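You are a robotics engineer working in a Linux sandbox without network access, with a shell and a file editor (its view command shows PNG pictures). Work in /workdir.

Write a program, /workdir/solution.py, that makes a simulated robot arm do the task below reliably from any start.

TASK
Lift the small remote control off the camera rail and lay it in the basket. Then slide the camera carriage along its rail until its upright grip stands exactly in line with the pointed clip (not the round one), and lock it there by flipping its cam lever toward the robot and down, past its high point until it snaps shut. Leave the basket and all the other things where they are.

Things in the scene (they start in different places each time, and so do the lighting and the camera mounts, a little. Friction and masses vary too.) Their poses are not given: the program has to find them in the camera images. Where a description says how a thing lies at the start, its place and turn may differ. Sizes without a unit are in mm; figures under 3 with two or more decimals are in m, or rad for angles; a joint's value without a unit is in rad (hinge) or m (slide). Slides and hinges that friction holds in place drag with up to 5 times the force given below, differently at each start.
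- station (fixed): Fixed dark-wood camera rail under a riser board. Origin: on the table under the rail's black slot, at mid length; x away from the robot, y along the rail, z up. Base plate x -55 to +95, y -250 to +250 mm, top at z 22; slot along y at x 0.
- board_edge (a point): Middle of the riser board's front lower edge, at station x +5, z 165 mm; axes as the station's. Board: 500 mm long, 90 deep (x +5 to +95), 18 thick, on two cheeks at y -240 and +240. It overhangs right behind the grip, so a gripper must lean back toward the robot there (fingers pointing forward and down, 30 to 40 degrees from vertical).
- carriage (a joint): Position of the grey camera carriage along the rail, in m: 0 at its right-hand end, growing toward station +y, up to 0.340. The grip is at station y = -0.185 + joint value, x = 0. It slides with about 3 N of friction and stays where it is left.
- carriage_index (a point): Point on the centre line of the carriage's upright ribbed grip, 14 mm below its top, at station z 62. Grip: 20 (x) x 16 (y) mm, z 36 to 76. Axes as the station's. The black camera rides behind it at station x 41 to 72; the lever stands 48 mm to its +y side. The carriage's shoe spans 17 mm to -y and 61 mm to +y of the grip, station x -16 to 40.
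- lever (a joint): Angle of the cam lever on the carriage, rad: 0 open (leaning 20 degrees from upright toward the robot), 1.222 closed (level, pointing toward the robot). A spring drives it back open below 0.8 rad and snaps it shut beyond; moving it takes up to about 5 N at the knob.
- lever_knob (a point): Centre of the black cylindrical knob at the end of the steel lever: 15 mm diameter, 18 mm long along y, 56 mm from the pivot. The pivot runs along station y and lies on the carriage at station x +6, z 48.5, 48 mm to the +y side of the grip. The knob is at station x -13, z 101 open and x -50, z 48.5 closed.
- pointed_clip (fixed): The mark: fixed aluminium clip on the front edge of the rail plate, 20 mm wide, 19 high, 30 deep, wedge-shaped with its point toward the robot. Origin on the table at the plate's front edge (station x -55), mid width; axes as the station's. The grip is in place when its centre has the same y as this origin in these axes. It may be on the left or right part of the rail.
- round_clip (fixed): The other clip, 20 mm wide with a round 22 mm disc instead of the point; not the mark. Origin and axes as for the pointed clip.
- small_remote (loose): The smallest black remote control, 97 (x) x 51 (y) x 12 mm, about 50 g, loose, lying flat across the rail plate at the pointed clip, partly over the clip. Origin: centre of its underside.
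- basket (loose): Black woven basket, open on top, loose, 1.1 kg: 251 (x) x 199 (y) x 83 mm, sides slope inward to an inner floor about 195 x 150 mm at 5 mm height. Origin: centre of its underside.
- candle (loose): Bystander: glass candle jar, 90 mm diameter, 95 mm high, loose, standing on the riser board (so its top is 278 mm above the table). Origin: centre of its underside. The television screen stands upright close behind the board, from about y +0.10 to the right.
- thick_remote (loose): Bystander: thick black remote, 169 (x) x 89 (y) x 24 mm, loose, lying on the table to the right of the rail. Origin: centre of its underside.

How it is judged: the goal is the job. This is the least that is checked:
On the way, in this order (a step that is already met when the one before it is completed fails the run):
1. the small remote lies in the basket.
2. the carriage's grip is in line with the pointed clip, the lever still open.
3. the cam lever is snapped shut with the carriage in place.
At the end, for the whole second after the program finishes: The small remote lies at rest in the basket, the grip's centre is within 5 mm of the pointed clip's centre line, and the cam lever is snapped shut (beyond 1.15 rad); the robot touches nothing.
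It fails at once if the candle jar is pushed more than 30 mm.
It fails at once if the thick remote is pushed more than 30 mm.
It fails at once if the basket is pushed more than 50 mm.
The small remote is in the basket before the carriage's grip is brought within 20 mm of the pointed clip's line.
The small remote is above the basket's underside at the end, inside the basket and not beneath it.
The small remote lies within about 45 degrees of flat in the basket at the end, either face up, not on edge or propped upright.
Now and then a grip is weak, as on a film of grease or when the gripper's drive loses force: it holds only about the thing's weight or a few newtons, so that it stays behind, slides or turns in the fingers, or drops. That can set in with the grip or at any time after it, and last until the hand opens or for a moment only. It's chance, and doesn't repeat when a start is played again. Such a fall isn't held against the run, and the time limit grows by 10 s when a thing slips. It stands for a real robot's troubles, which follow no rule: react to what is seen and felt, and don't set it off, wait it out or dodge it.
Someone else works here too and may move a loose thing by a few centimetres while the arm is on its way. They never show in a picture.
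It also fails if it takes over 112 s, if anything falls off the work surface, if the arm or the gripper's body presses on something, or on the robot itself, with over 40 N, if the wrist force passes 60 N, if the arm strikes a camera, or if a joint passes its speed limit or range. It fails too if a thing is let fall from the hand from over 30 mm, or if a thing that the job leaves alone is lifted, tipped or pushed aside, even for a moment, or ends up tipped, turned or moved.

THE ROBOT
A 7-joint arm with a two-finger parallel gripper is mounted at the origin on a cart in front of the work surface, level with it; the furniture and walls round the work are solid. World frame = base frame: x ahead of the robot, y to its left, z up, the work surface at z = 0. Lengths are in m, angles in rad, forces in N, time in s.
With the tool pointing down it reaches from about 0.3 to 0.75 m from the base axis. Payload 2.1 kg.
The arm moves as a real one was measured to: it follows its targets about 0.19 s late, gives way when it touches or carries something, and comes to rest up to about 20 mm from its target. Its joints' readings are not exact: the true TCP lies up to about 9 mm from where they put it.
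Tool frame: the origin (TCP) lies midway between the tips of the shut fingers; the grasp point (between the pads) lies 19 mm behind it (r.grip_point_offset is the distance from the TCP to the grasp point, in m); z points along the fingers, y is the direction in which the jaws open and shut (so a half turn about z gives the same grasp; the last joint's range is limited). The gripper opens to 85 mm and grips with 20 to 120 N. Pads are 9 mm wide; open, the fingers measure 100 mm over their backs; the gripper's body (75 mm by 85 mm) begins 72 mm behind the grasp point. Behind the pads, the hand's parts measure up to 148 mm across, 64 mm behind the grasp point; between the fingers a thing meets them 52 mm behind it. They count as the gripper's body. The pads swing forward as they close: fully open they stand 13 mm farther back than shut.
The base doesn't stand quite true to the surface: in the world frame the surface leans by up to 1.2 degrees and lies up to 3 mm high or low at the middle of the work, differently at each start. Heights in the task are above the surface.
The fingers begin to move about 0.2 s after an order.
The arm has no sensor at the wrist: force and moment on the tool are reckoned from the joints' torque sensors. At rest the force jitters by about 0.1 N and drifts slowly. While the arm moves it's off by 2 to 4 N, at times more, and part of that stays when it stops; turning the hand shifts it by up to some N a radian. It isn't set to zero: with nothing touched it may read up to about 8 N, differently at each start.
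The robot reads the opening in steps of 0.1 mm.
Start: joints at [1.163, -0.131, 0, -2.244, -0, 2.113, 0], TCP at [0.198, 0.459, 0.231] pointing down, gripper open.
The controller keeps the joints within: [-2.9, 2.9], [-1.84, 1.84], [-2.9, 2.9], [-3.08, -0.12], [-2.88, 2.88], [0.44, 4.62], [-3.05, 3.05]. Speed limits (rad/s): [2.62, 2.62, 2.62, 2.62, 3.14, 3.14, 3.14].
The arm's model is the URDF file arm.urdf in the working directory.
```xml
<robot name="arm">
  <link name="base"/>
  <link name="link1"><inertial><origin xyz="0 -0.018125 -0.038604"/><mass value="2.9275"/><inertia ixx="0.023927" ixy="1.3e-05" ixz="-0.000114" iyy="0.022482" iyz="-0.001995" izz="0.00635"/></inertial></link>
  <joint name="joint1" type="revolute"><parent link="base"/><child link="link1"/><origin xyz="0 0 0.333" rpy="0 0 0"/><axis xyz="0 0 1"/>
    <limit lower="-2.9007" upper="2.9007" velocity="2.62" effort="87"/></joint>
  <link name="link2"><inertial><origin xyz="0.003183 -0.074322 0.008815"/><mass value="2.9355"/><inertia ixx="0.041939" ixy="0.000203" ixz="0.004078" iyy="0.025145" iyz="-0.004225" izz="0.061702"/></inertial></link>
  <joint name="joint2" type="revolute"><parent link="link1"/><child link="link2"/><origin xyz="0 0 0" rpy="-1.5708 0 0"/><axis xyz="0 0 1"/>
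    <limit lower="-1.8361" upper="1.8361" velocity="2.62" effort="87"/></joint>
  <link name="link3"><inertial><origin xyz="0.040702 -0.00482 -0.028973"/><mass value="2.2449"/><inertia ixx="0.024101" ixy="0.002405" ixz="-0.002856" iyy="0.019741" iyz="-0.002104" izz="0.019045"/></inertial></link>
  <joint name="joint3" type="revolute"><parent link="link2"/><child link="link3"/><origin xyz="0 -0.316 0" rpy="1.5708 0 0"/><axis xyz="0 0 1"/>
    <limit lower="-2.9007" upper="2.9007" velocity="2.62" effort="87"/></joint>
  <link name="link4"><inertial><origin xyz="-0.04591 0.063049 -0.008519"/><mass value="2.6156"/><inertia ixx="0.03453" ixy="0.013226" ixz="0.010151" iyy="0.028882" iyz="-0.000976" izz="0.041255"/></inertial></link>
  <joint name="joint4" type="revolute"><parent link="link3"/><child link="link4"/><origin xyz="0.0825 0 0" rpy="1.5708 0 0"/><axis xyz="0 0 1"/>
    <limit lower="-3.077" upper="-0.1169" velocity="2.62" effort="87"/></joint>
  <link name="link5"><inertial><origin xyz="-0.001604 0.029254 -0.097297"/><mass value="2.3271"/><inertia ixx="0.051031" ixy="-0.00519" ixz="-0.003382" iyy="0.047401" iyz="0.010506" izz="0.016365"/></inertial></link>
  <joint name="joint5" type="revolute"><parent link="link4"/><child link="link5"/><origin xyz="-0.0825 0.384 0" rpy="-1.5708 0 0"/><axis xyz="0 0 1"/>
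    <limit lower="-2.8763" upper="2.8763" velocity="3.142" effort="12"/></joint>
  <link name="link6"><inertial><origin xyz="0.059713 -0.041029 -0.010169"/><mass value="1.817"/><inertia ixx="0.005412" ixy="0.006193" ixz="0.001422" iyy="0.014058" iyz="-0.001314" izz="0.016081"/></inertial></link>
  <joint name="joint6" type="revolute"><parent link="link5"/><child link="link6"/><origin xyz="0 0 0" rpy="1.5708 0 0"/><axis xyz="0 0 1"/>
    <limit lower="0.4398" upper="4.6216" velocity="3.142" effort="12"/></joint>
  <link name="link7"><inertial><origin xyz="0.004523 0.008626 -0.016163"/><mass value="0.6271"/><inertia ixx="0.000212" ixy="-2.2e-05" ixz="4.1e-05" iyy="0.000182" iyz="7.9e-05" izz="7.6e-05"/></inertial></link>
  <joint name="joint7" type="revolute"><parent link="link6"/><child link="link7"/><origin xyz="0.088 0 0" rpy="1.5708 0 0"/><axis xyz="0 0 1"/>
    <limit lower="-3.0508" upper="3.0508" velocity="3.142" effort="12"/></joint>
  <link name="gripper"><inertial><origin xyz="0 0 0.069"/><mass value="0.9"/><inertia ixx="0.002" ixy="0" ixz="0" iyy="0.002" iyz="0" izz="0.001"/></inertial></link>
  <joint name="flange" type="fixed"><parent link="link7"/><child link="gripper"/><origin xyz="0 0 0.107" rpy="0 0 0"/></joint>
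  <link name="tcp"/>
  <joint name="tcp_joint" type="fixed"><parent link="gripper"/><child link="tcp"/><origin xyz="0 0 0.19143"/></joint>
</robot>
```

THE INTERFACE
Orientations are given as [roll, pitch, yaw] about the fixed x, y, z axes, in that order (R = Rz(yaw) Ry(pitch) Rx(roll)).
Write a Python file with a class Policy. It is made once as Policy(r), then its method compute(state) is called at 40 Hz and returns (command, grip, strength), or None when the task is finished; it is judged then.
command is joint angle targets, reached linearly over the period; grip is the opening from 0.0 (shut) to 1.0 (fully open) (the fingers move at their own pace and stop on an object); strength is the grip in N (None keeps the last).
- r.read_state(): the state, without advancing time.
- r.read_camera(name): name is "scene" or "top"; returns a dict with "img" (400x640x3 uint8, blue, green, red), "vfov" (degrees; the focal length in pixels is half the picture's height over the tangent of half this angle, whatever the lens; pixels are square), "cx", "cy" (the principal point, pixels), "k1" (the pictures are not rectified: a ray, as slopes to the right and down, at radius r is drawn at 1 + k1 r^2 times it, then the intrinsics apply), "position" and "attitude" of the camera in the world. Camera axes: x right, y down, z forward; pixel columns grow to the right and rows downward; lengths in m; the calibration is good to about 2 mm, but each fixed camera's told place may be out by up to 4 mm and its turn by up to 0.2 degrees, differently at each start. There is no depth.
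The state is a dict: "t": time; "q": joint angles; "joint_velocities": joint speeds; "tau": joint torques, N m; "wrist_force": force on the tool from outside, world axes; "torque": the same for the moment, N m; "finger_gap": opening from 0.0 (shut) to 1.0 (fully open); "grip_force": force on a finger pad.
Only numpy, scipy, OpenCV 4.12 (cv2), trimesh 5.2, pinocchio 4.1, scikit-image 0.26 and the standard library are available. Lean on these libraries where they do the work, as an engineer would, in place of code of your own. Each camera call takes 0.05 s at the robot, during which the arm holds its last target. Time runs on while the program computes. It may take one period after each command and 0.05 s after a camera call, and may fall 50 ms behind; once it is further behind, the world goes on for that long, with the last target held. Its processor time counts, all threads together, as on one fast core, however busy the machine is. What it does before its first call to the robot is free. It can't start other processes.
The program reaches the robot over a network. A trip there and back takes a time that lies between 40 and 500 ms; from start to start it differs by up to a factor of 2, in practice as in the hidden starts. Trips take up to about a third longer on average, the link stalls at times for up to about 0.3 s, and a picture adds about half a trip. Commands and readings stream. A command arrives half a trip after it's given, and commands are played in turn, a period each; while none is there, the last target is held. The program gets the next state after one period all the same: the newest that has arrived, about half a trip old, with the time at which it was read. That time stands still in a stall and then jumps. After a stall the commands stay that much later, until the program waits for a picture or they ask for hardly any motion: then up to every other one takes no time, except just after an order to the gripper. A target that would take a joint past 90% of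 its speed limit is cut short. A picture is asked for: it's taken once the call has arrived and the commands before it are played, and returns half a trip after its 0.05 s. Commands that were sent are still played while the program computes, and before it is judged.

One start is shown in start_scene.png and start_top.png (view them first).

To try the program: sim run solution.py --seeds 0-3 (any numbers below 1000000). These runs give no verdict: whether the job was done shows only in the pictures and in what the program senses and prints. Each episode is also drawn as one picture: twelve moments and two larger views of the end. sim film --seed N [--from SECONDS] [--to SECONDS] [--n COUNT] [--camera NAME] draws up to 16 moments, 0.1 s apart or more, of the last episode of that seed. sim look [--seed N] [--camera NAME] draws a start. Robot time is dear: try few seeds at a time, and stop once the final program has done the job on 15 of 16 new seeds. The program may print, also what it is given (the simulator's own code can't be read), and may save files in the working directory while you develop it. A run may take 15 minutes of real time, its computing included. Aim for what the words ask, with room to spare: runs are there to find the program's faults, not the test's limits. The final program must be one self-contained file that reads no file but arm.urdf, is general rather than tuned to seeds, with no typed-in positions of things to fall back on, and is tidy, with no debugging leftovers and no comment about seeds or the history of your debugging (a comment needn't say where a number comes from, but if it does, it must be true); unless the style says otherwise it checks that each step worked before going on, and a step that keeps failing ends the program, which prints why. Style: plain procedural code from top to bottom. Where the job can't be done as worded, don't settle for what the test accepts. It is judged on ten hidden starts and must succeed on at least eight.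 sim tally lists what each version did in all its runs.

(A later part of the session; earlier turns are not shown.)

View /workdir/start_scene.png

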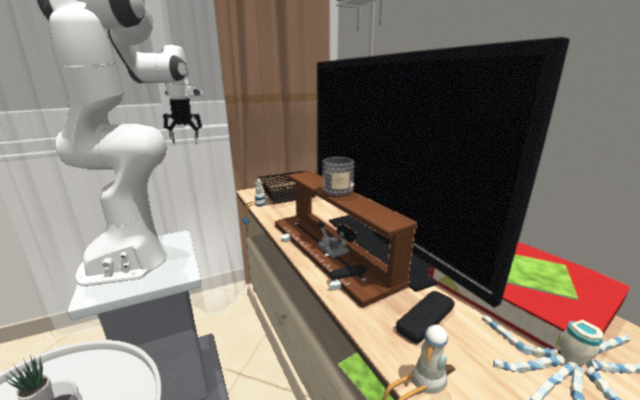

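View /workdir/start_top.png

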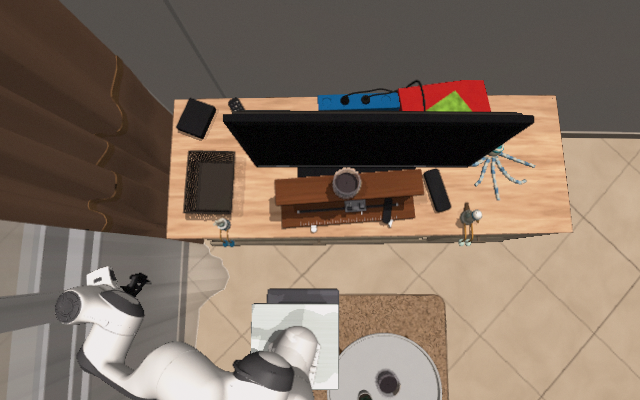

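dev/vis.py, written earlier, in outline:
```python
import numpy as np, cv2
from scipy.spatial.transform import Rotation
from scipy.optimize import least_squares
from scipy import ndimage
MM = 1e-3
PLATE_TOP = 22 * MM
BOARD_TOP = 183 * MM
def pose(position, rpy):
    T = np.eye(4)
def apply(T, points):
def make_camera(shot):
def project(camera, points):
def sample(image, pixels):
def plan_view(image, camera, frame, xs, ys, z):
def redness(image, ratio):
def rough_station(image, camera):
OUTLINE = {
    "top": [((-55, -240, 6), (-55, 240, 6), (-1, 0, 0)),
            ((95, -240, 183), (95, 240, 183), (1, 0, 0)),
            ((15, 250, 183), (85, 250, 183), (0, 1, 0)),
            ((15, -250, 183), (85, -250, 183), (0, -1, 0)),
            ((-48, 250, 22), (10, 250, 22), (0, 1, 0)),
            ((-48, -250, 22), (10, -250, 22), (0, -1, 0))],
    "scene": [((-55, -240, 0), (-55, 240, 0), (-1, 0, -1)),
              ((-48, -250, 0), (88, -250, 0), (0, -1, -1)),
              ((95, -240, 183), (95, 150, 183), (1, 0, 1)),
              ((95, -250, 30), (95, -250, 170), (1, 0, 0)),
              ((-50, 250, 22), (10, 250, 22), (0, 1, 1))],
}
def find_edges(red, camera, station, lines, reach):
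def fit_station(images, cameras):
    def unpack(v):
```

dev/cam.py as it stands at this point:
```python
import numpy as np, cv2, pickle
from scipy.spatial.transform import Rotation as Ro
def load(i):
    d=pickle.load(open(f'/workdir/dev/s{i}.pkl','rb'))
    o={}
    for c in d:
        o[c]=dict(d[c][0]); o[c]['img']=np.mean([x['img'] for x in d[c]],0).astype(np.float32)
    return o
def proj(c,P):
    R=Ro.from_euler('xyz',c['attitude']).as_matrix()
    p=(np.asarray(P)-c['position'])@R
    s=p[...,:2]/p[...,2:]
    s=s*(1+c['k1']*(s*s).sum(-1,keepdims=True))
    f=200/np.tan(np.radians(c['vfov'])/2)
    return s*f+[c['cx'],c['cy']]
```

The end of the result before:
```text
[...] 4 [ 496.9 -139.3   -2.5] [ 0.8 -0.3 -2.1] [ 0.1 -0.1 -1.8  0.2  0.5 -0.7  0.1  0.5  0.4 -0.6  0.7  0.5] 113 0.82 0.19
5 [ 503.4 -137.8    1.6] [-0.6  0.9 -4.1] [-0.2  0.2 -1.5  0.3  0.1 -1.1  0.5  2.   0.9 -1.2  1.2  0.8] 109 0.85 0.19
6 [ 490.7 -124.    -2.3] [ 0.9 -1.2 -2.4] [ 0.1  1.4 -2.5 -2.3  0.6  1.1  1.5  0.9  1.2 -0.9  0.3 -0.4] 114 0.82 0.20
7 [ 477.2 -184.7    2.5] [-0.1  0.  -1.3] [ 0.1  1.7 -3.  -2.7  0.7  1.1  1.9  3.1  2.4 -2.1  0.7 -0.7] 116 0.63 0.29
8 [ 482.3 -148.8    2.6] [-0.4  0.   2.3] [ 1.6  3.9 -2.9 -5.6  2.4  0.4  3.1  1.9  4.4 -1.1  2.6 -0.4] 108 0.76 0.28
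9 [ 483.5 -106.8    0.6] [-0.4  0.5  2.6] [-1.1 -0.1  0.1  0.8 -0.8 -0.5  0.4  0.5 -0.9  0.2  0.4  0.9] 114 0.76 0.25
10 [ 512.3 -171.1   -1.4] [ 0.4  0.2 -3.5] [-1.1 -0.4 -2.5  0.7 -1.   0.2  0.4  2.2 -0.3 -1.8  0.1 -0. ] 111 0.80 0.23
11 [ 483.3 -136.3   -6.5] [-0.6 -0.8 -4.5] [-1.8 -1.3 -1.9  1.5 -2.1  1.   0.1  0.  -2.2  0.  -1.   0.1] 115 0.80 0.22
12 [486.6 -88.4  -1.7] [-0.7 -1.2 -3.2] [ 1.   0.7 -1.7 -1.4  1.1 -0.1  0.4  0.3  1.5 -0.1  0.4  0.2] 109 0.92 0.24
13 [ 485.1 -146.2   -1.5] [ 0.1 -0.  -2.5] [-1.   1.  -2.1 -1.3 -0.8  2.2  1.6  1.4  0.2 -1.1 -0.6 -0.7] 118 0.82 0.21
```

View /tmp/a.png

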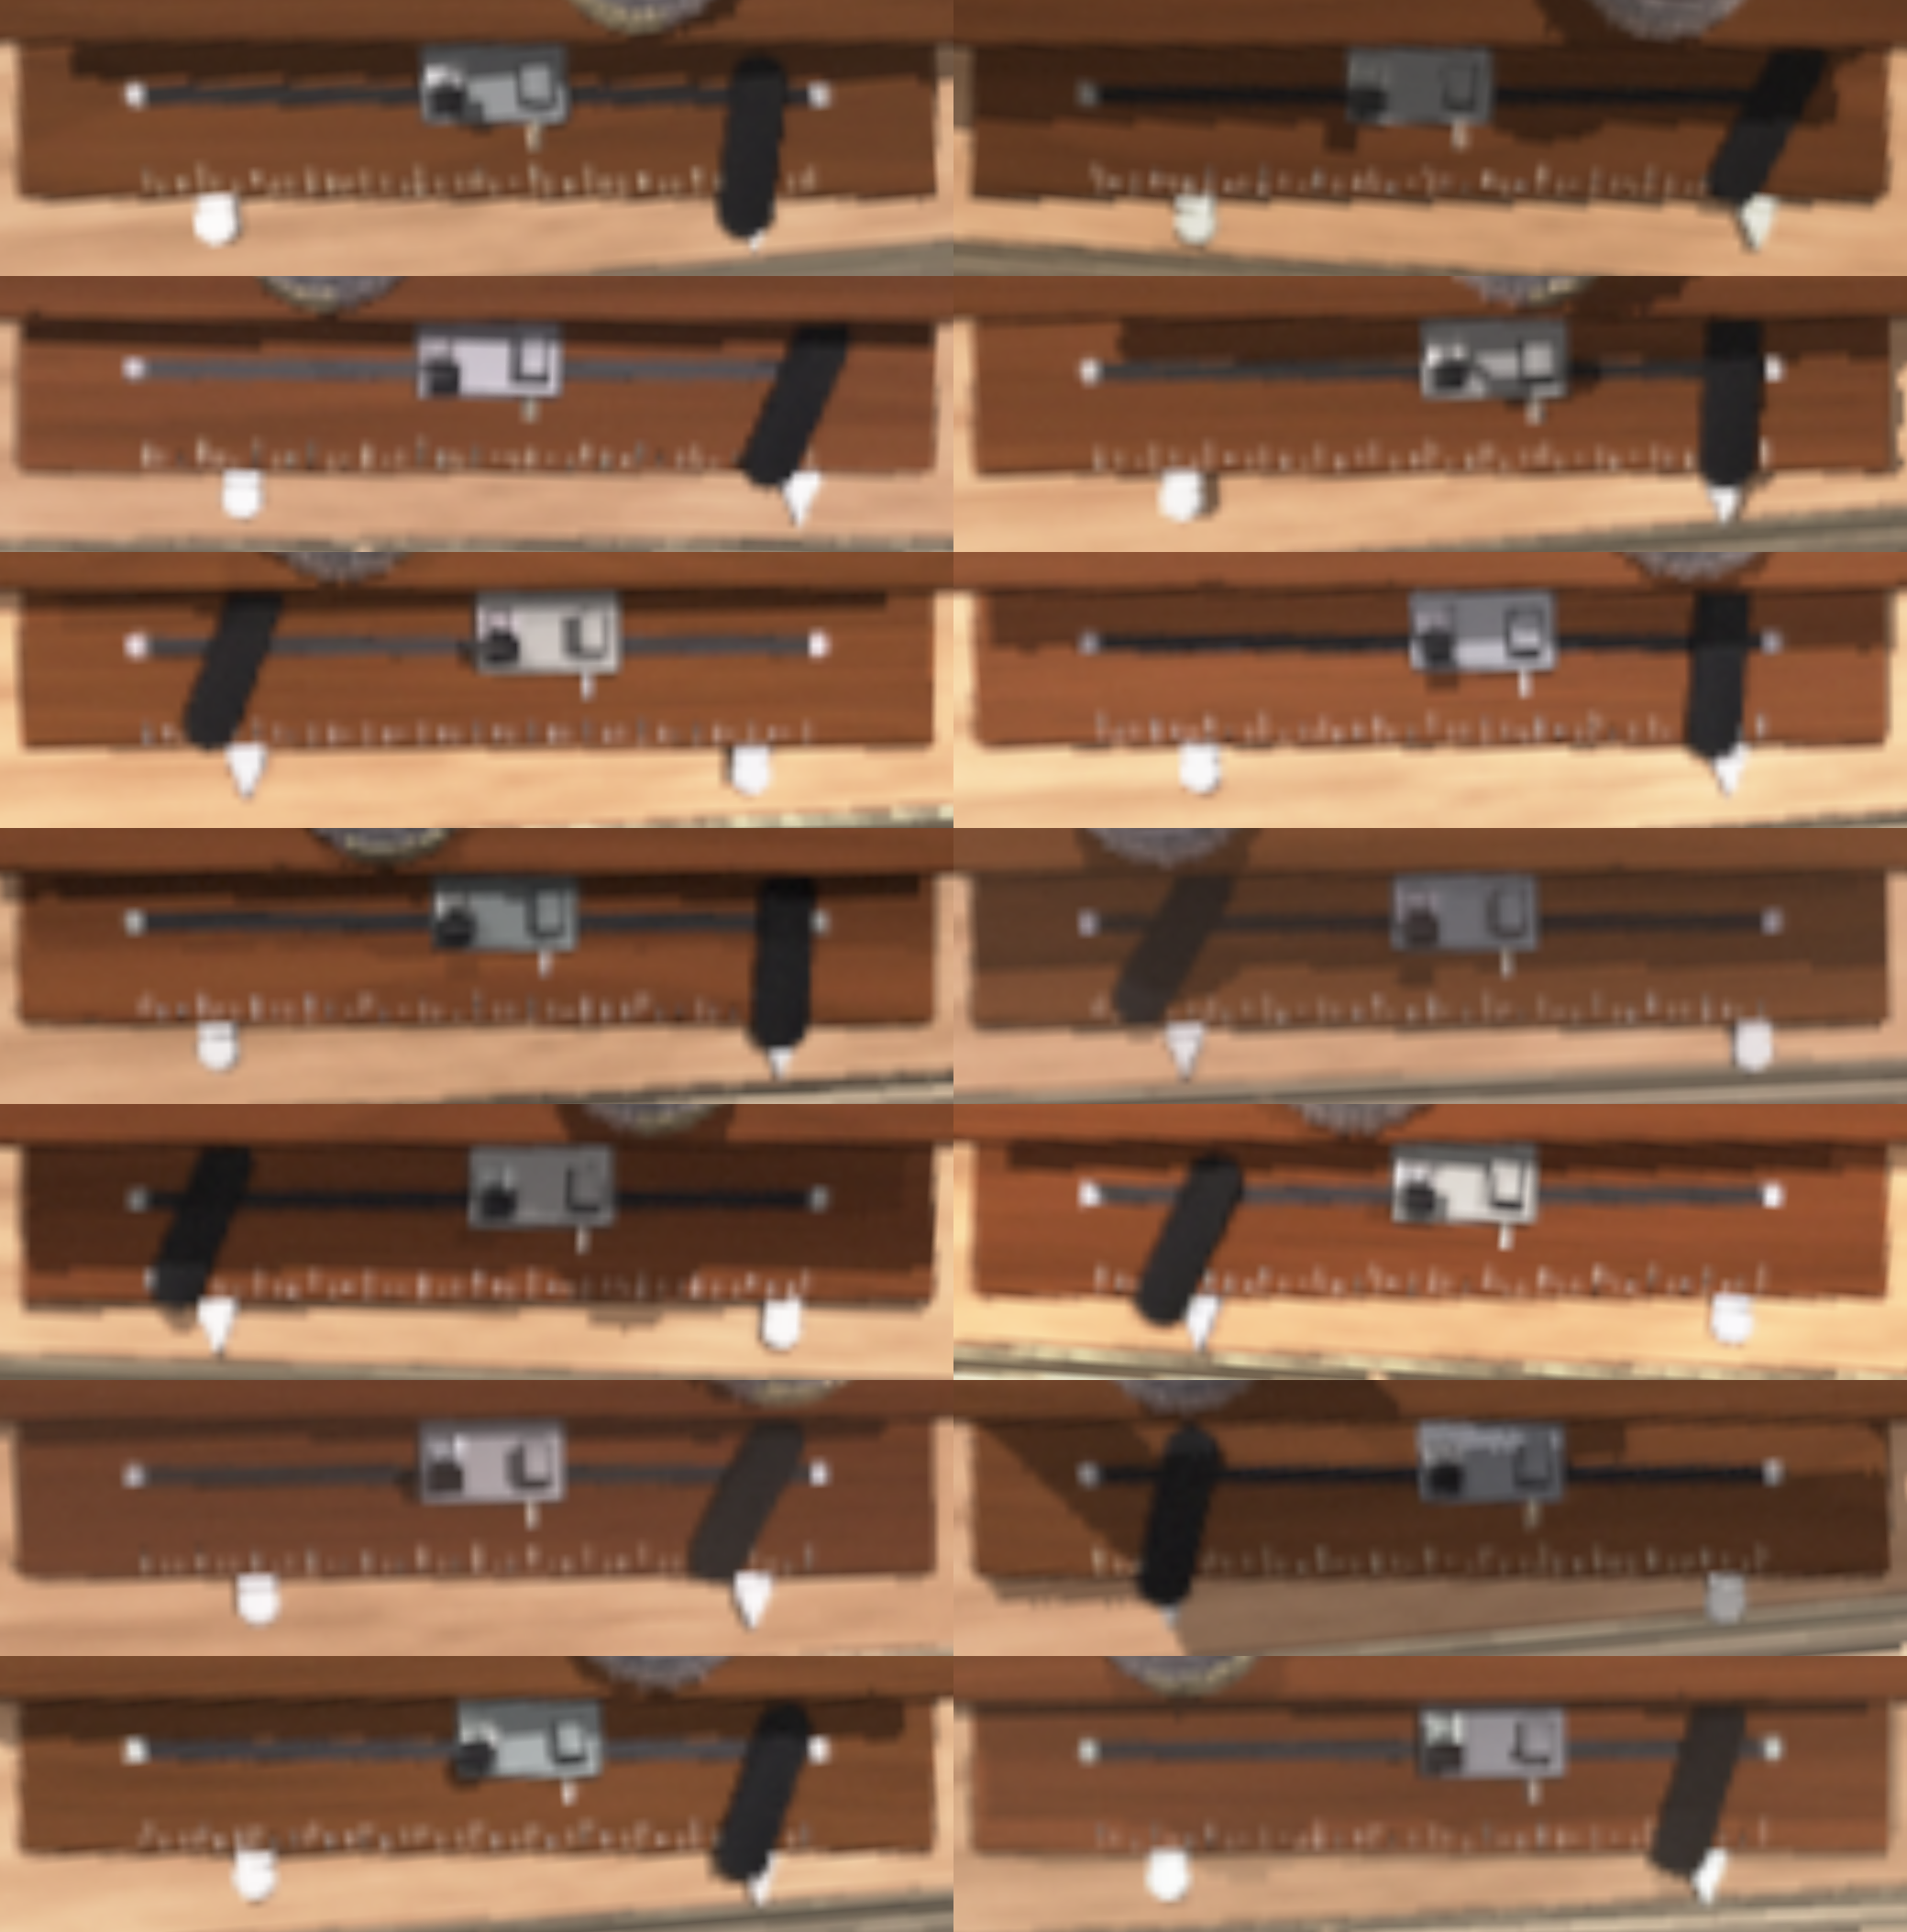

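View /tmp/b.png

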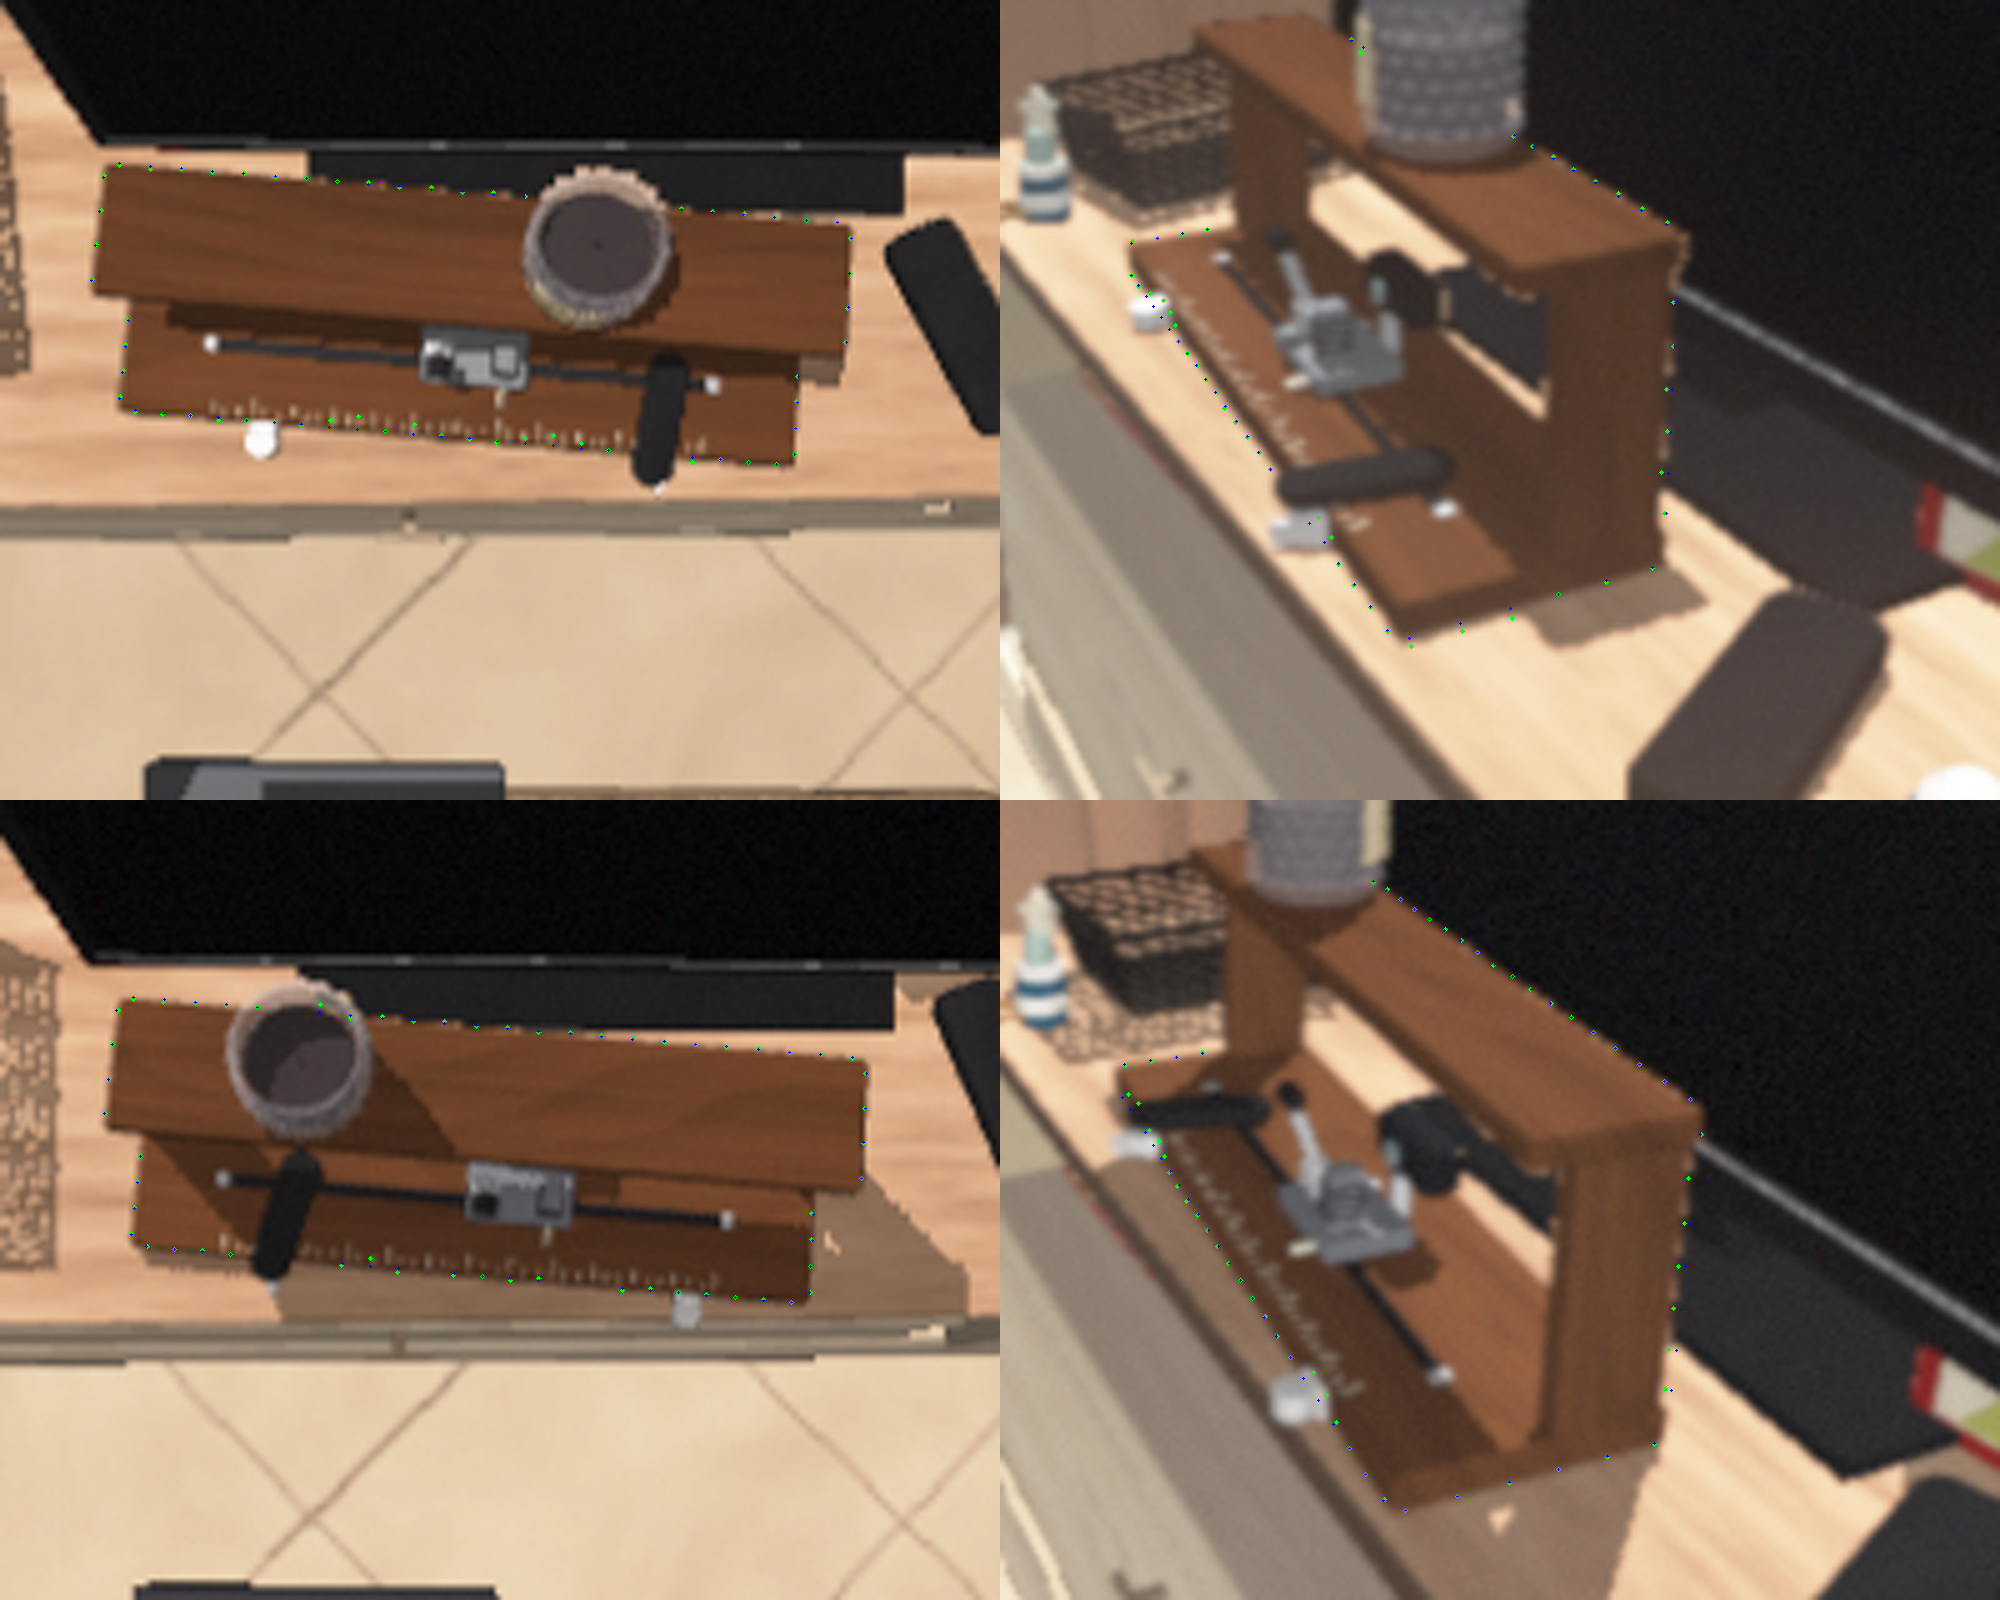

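```bash
cd /workdir/dev; cat > kin.py <<'E'
import pinocchio as pin
from vis import *
ARM = pin.buildModelFromUrdf("/workdir/arm.urdf")
ARM_DATA = ARM.createData()
TCP = ARM.getFrameId("tcp")
def forward(q):
    pin.framesForwardKinematics(ARM, ARM_DATA, q)
    return ARM_DATA.oMf[TCP].homogeneous.copy()
def jacobian(q):
    return pin.computeFrameJacobian(ARM, ARM_DATA, q, TCP, pin.LOCAL_WORLD_ALIGNED)
def inverse(T, q):
    for _ in range(100):
        now = forward(q)
        error = np.r_[T[:3, 3] - now[:3, 3], pin.log3(T[:3, :3] @ now[:3, :3].T), -q[2]]
        if np.abs(error[:6]).max() < 1e-5: break
        J=np.vstack([jacobian(q),np.eye(7)[2]]); W=np.r_[np.ones(6),1][:,None]
        d=np.linalg.solve(J.T@J+1e-4*np.eye(7),J.T@error)
        q = np.clip(q + d*min(1,.3/abs(d).max()), ARM.lowerPositionLimit + 0.03, ARM.upperPositionLimit - 0.03)
    return q
def hand_pose(point, lean, yaw=0.0):
    T = pose(point, [0, -lean, yaw])
    T[:3, :3] = T[:3, :3] @ np.diag([1., -1, -1])
    return T
if __name__=='__main__':
    np.set_printoptions(precision=2,suppress=True,linewidth=200)
    q0=np.array([0,-.3,0,-2.6,0,2.8,0])
    for p,l,y in [((.46,0,.025),35,0),((.46,0.05,.025),35,-35),((.46,-.3,.025),35,0),((.46,-.3,.025),35,-35),((.46,-.3,.025),35,10),((.43,0.03,.06),35,0),((.43,0.03,.06),45,0),((.41,0.0,.13),35,0),((.38,0.0,.16),35,0),((.44,0.0,.13),30,0),((.58,0.33,.01),35,0),((.58,0.33,.01),35,20),((.58,0.33,.2),35,0),((.45,0.2,.2),35,0)]:
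        T=hand_pose(p,np.radians(l),np.radians(y)); q=inverse(T,q0); print(p,l,y,q,'%.4f'%np.abs(forward(q)-T).max(),ARM_DATA.oMi[6].translation,ARM_DATA.oMi[4].translation)
E
python3 kin.py
cat > t2.py <<'E'
from vis import *; from cam import load
A=[]
for i in range(14):
    o=load(i); im={n:o[n]['img'] for n in o}; cams={n:make_camera(o[n]) for n in o}
    S,C,v,f,e=fit_station(im,cams)
    A.append(plan_view(im['top'],C['top'],np.eye(4),np.arange(.85,.35,-.001),np.arange(.55,.1,-.001),.083))
A.append(A[0]*0)
cv2.imwrite('/tmp/a.png',np.vstack([np.hstack(A[i:i+5]) for i in range(0,15,5)]).clip(0,255).astype('u1'))
# figurine height
for i in (0,4):
    o=load(i)
    from cam import proj
    print([ (z,proj(o['scene'],[.435,.265,z]).round(),proj(o['top'],[.435,.265,z]).round()) for z in (0,.1,.13)])
o=load(4); b=cv2.resize(o['scene']['img'][160:230,220:320],None,fx=10,fy=10,interpolation=cv2.INTER_CUBIC)
for z in np.arange(0,.16,.02): cv2.circle(b,tuple(((proj(o['scene'],[.435,.265,z])-[220,160]+.5)*10).astype(int)),3,(0,0,255),-1)
cv2.imwrite('/tmp/b.png',b.clip(0,255).astype('u1'))
E
python3 t2.py
```

View /tmp/a.png

View /tmp/b.png

```text
(0.46, 0, 0.025) 35 0 [-0.    0.31 -0.   -2.94  0.    3.85 -0.  ] 0.0000 [0.22 0.   0.22] [ 0.17 -0.    0.61]
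(0.46, 0.05, 0.025) 35 -35 [ 0.21  0.13  0.   -2.63 -1.72  2.7   2.46] 0.0000 [0.33 0.07 0.31] [0.12 0.03 0.64]
(0.46, -0.3, 0.025) 35 0 [-0.61  0.29 -0.   -2.4   1.77  2.8  -2.3 ] 0.0000 [ 0.34 -0.23  0.3 ] [ 0.14 -0.1   0.61]
(0.46, -0.3, 0.025) 35 -35 [-0.55  0.38 -0.   -2.68  0.07  3.68 -0.01] 0.0000 [ 0.26 -0.16  0.22] [ 0.17 -0.1   0.6 ]
(0.46, -0.3, 0.025) 35 10 [-0.67  0.3  -0.   -2.39  1.54  2.7  -2.27] 0.0000 [ 0.33 -0.26  0.3 ] [ 0.13 -0.11  0.61]
(0.43, 0.03, 0.06) 35 0 [ 0.16  0.1   0.   -3.05  0.15  3.77  0.  ] 0.0108 [0.19 0.03 0.26] [0.11 0.02 0.64]
(0.43, 0.03, 0.06) 45 0 [ 0.16  0.35  0.   -3.05  0.13  4.21  0.05] 0.0168 [0.17 0.03 0.21] [0.18 0.03 0.6 ]
(0.41, 0.0, 0.13) 35 0 [ 0.   -0.44 -0.   -3.05  0.    3.37 -0.  ] 0.1147 [0.21 0.   0.37] [-0.06  0.    0.65]
(0.38, 0.0, 0.16) 35 0 [-0.   -1.11  0.   -3.05  0.    2.87 -0.  ] 0.2301 [0.14 0.   0.49] [-0.25  0.    0.55]
(0.44, 0.0, 0.13) 30 0 [-0.   -0.32  0.   -3.03 -0.    3.23  0.  ] 0.0000 [ 0.21 -0.    0.34] [-0.02  0.    0.66]
(0.58, 0.33, 0.01) 35 0 [ 0.52  0.55  0.   -2.05 -1.57  2.85  2.  ] 0.0000 [0.44 0.25 0.28] [0.2  0.12 0.56]
(0.58, 0.33, 0.01) 35 20 [ 0.42  0.58 -0.   -1.97 -2.04  3.1   2.09] 0.0000 [0.48 0.21 0.28] [0.22 0.1  0.55]
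(0.58, 0.33, 0.2) 35 0 [ 0.56  0.14  0.   -2.19 -0.86  2.73  1.3 ] 0.0000 [0.39 0.25 0.43] [0.11 0.07 0.63]
(0.45, 0.2, 0.2) 35 0 [ 0.42 -0.37 -0.   -2.77 -0.95  2.85  1.28] 0.0000 [0.26 0.12 0.43] [-0.03 -0.02  0.66]
[(0, array([258., 206.]), array([229., 230.])), (0.1, array([256., 183.]), array([221., 228.])), (0.13, array([255., 176.]), array([219., 227.]))]
[(0, array([250., 215.]), array([227., 230.])), (0.1, array([247., 191.]), array([219., 227.])), (0.13, array([247., 184.]), array([217., 226.]))]
```

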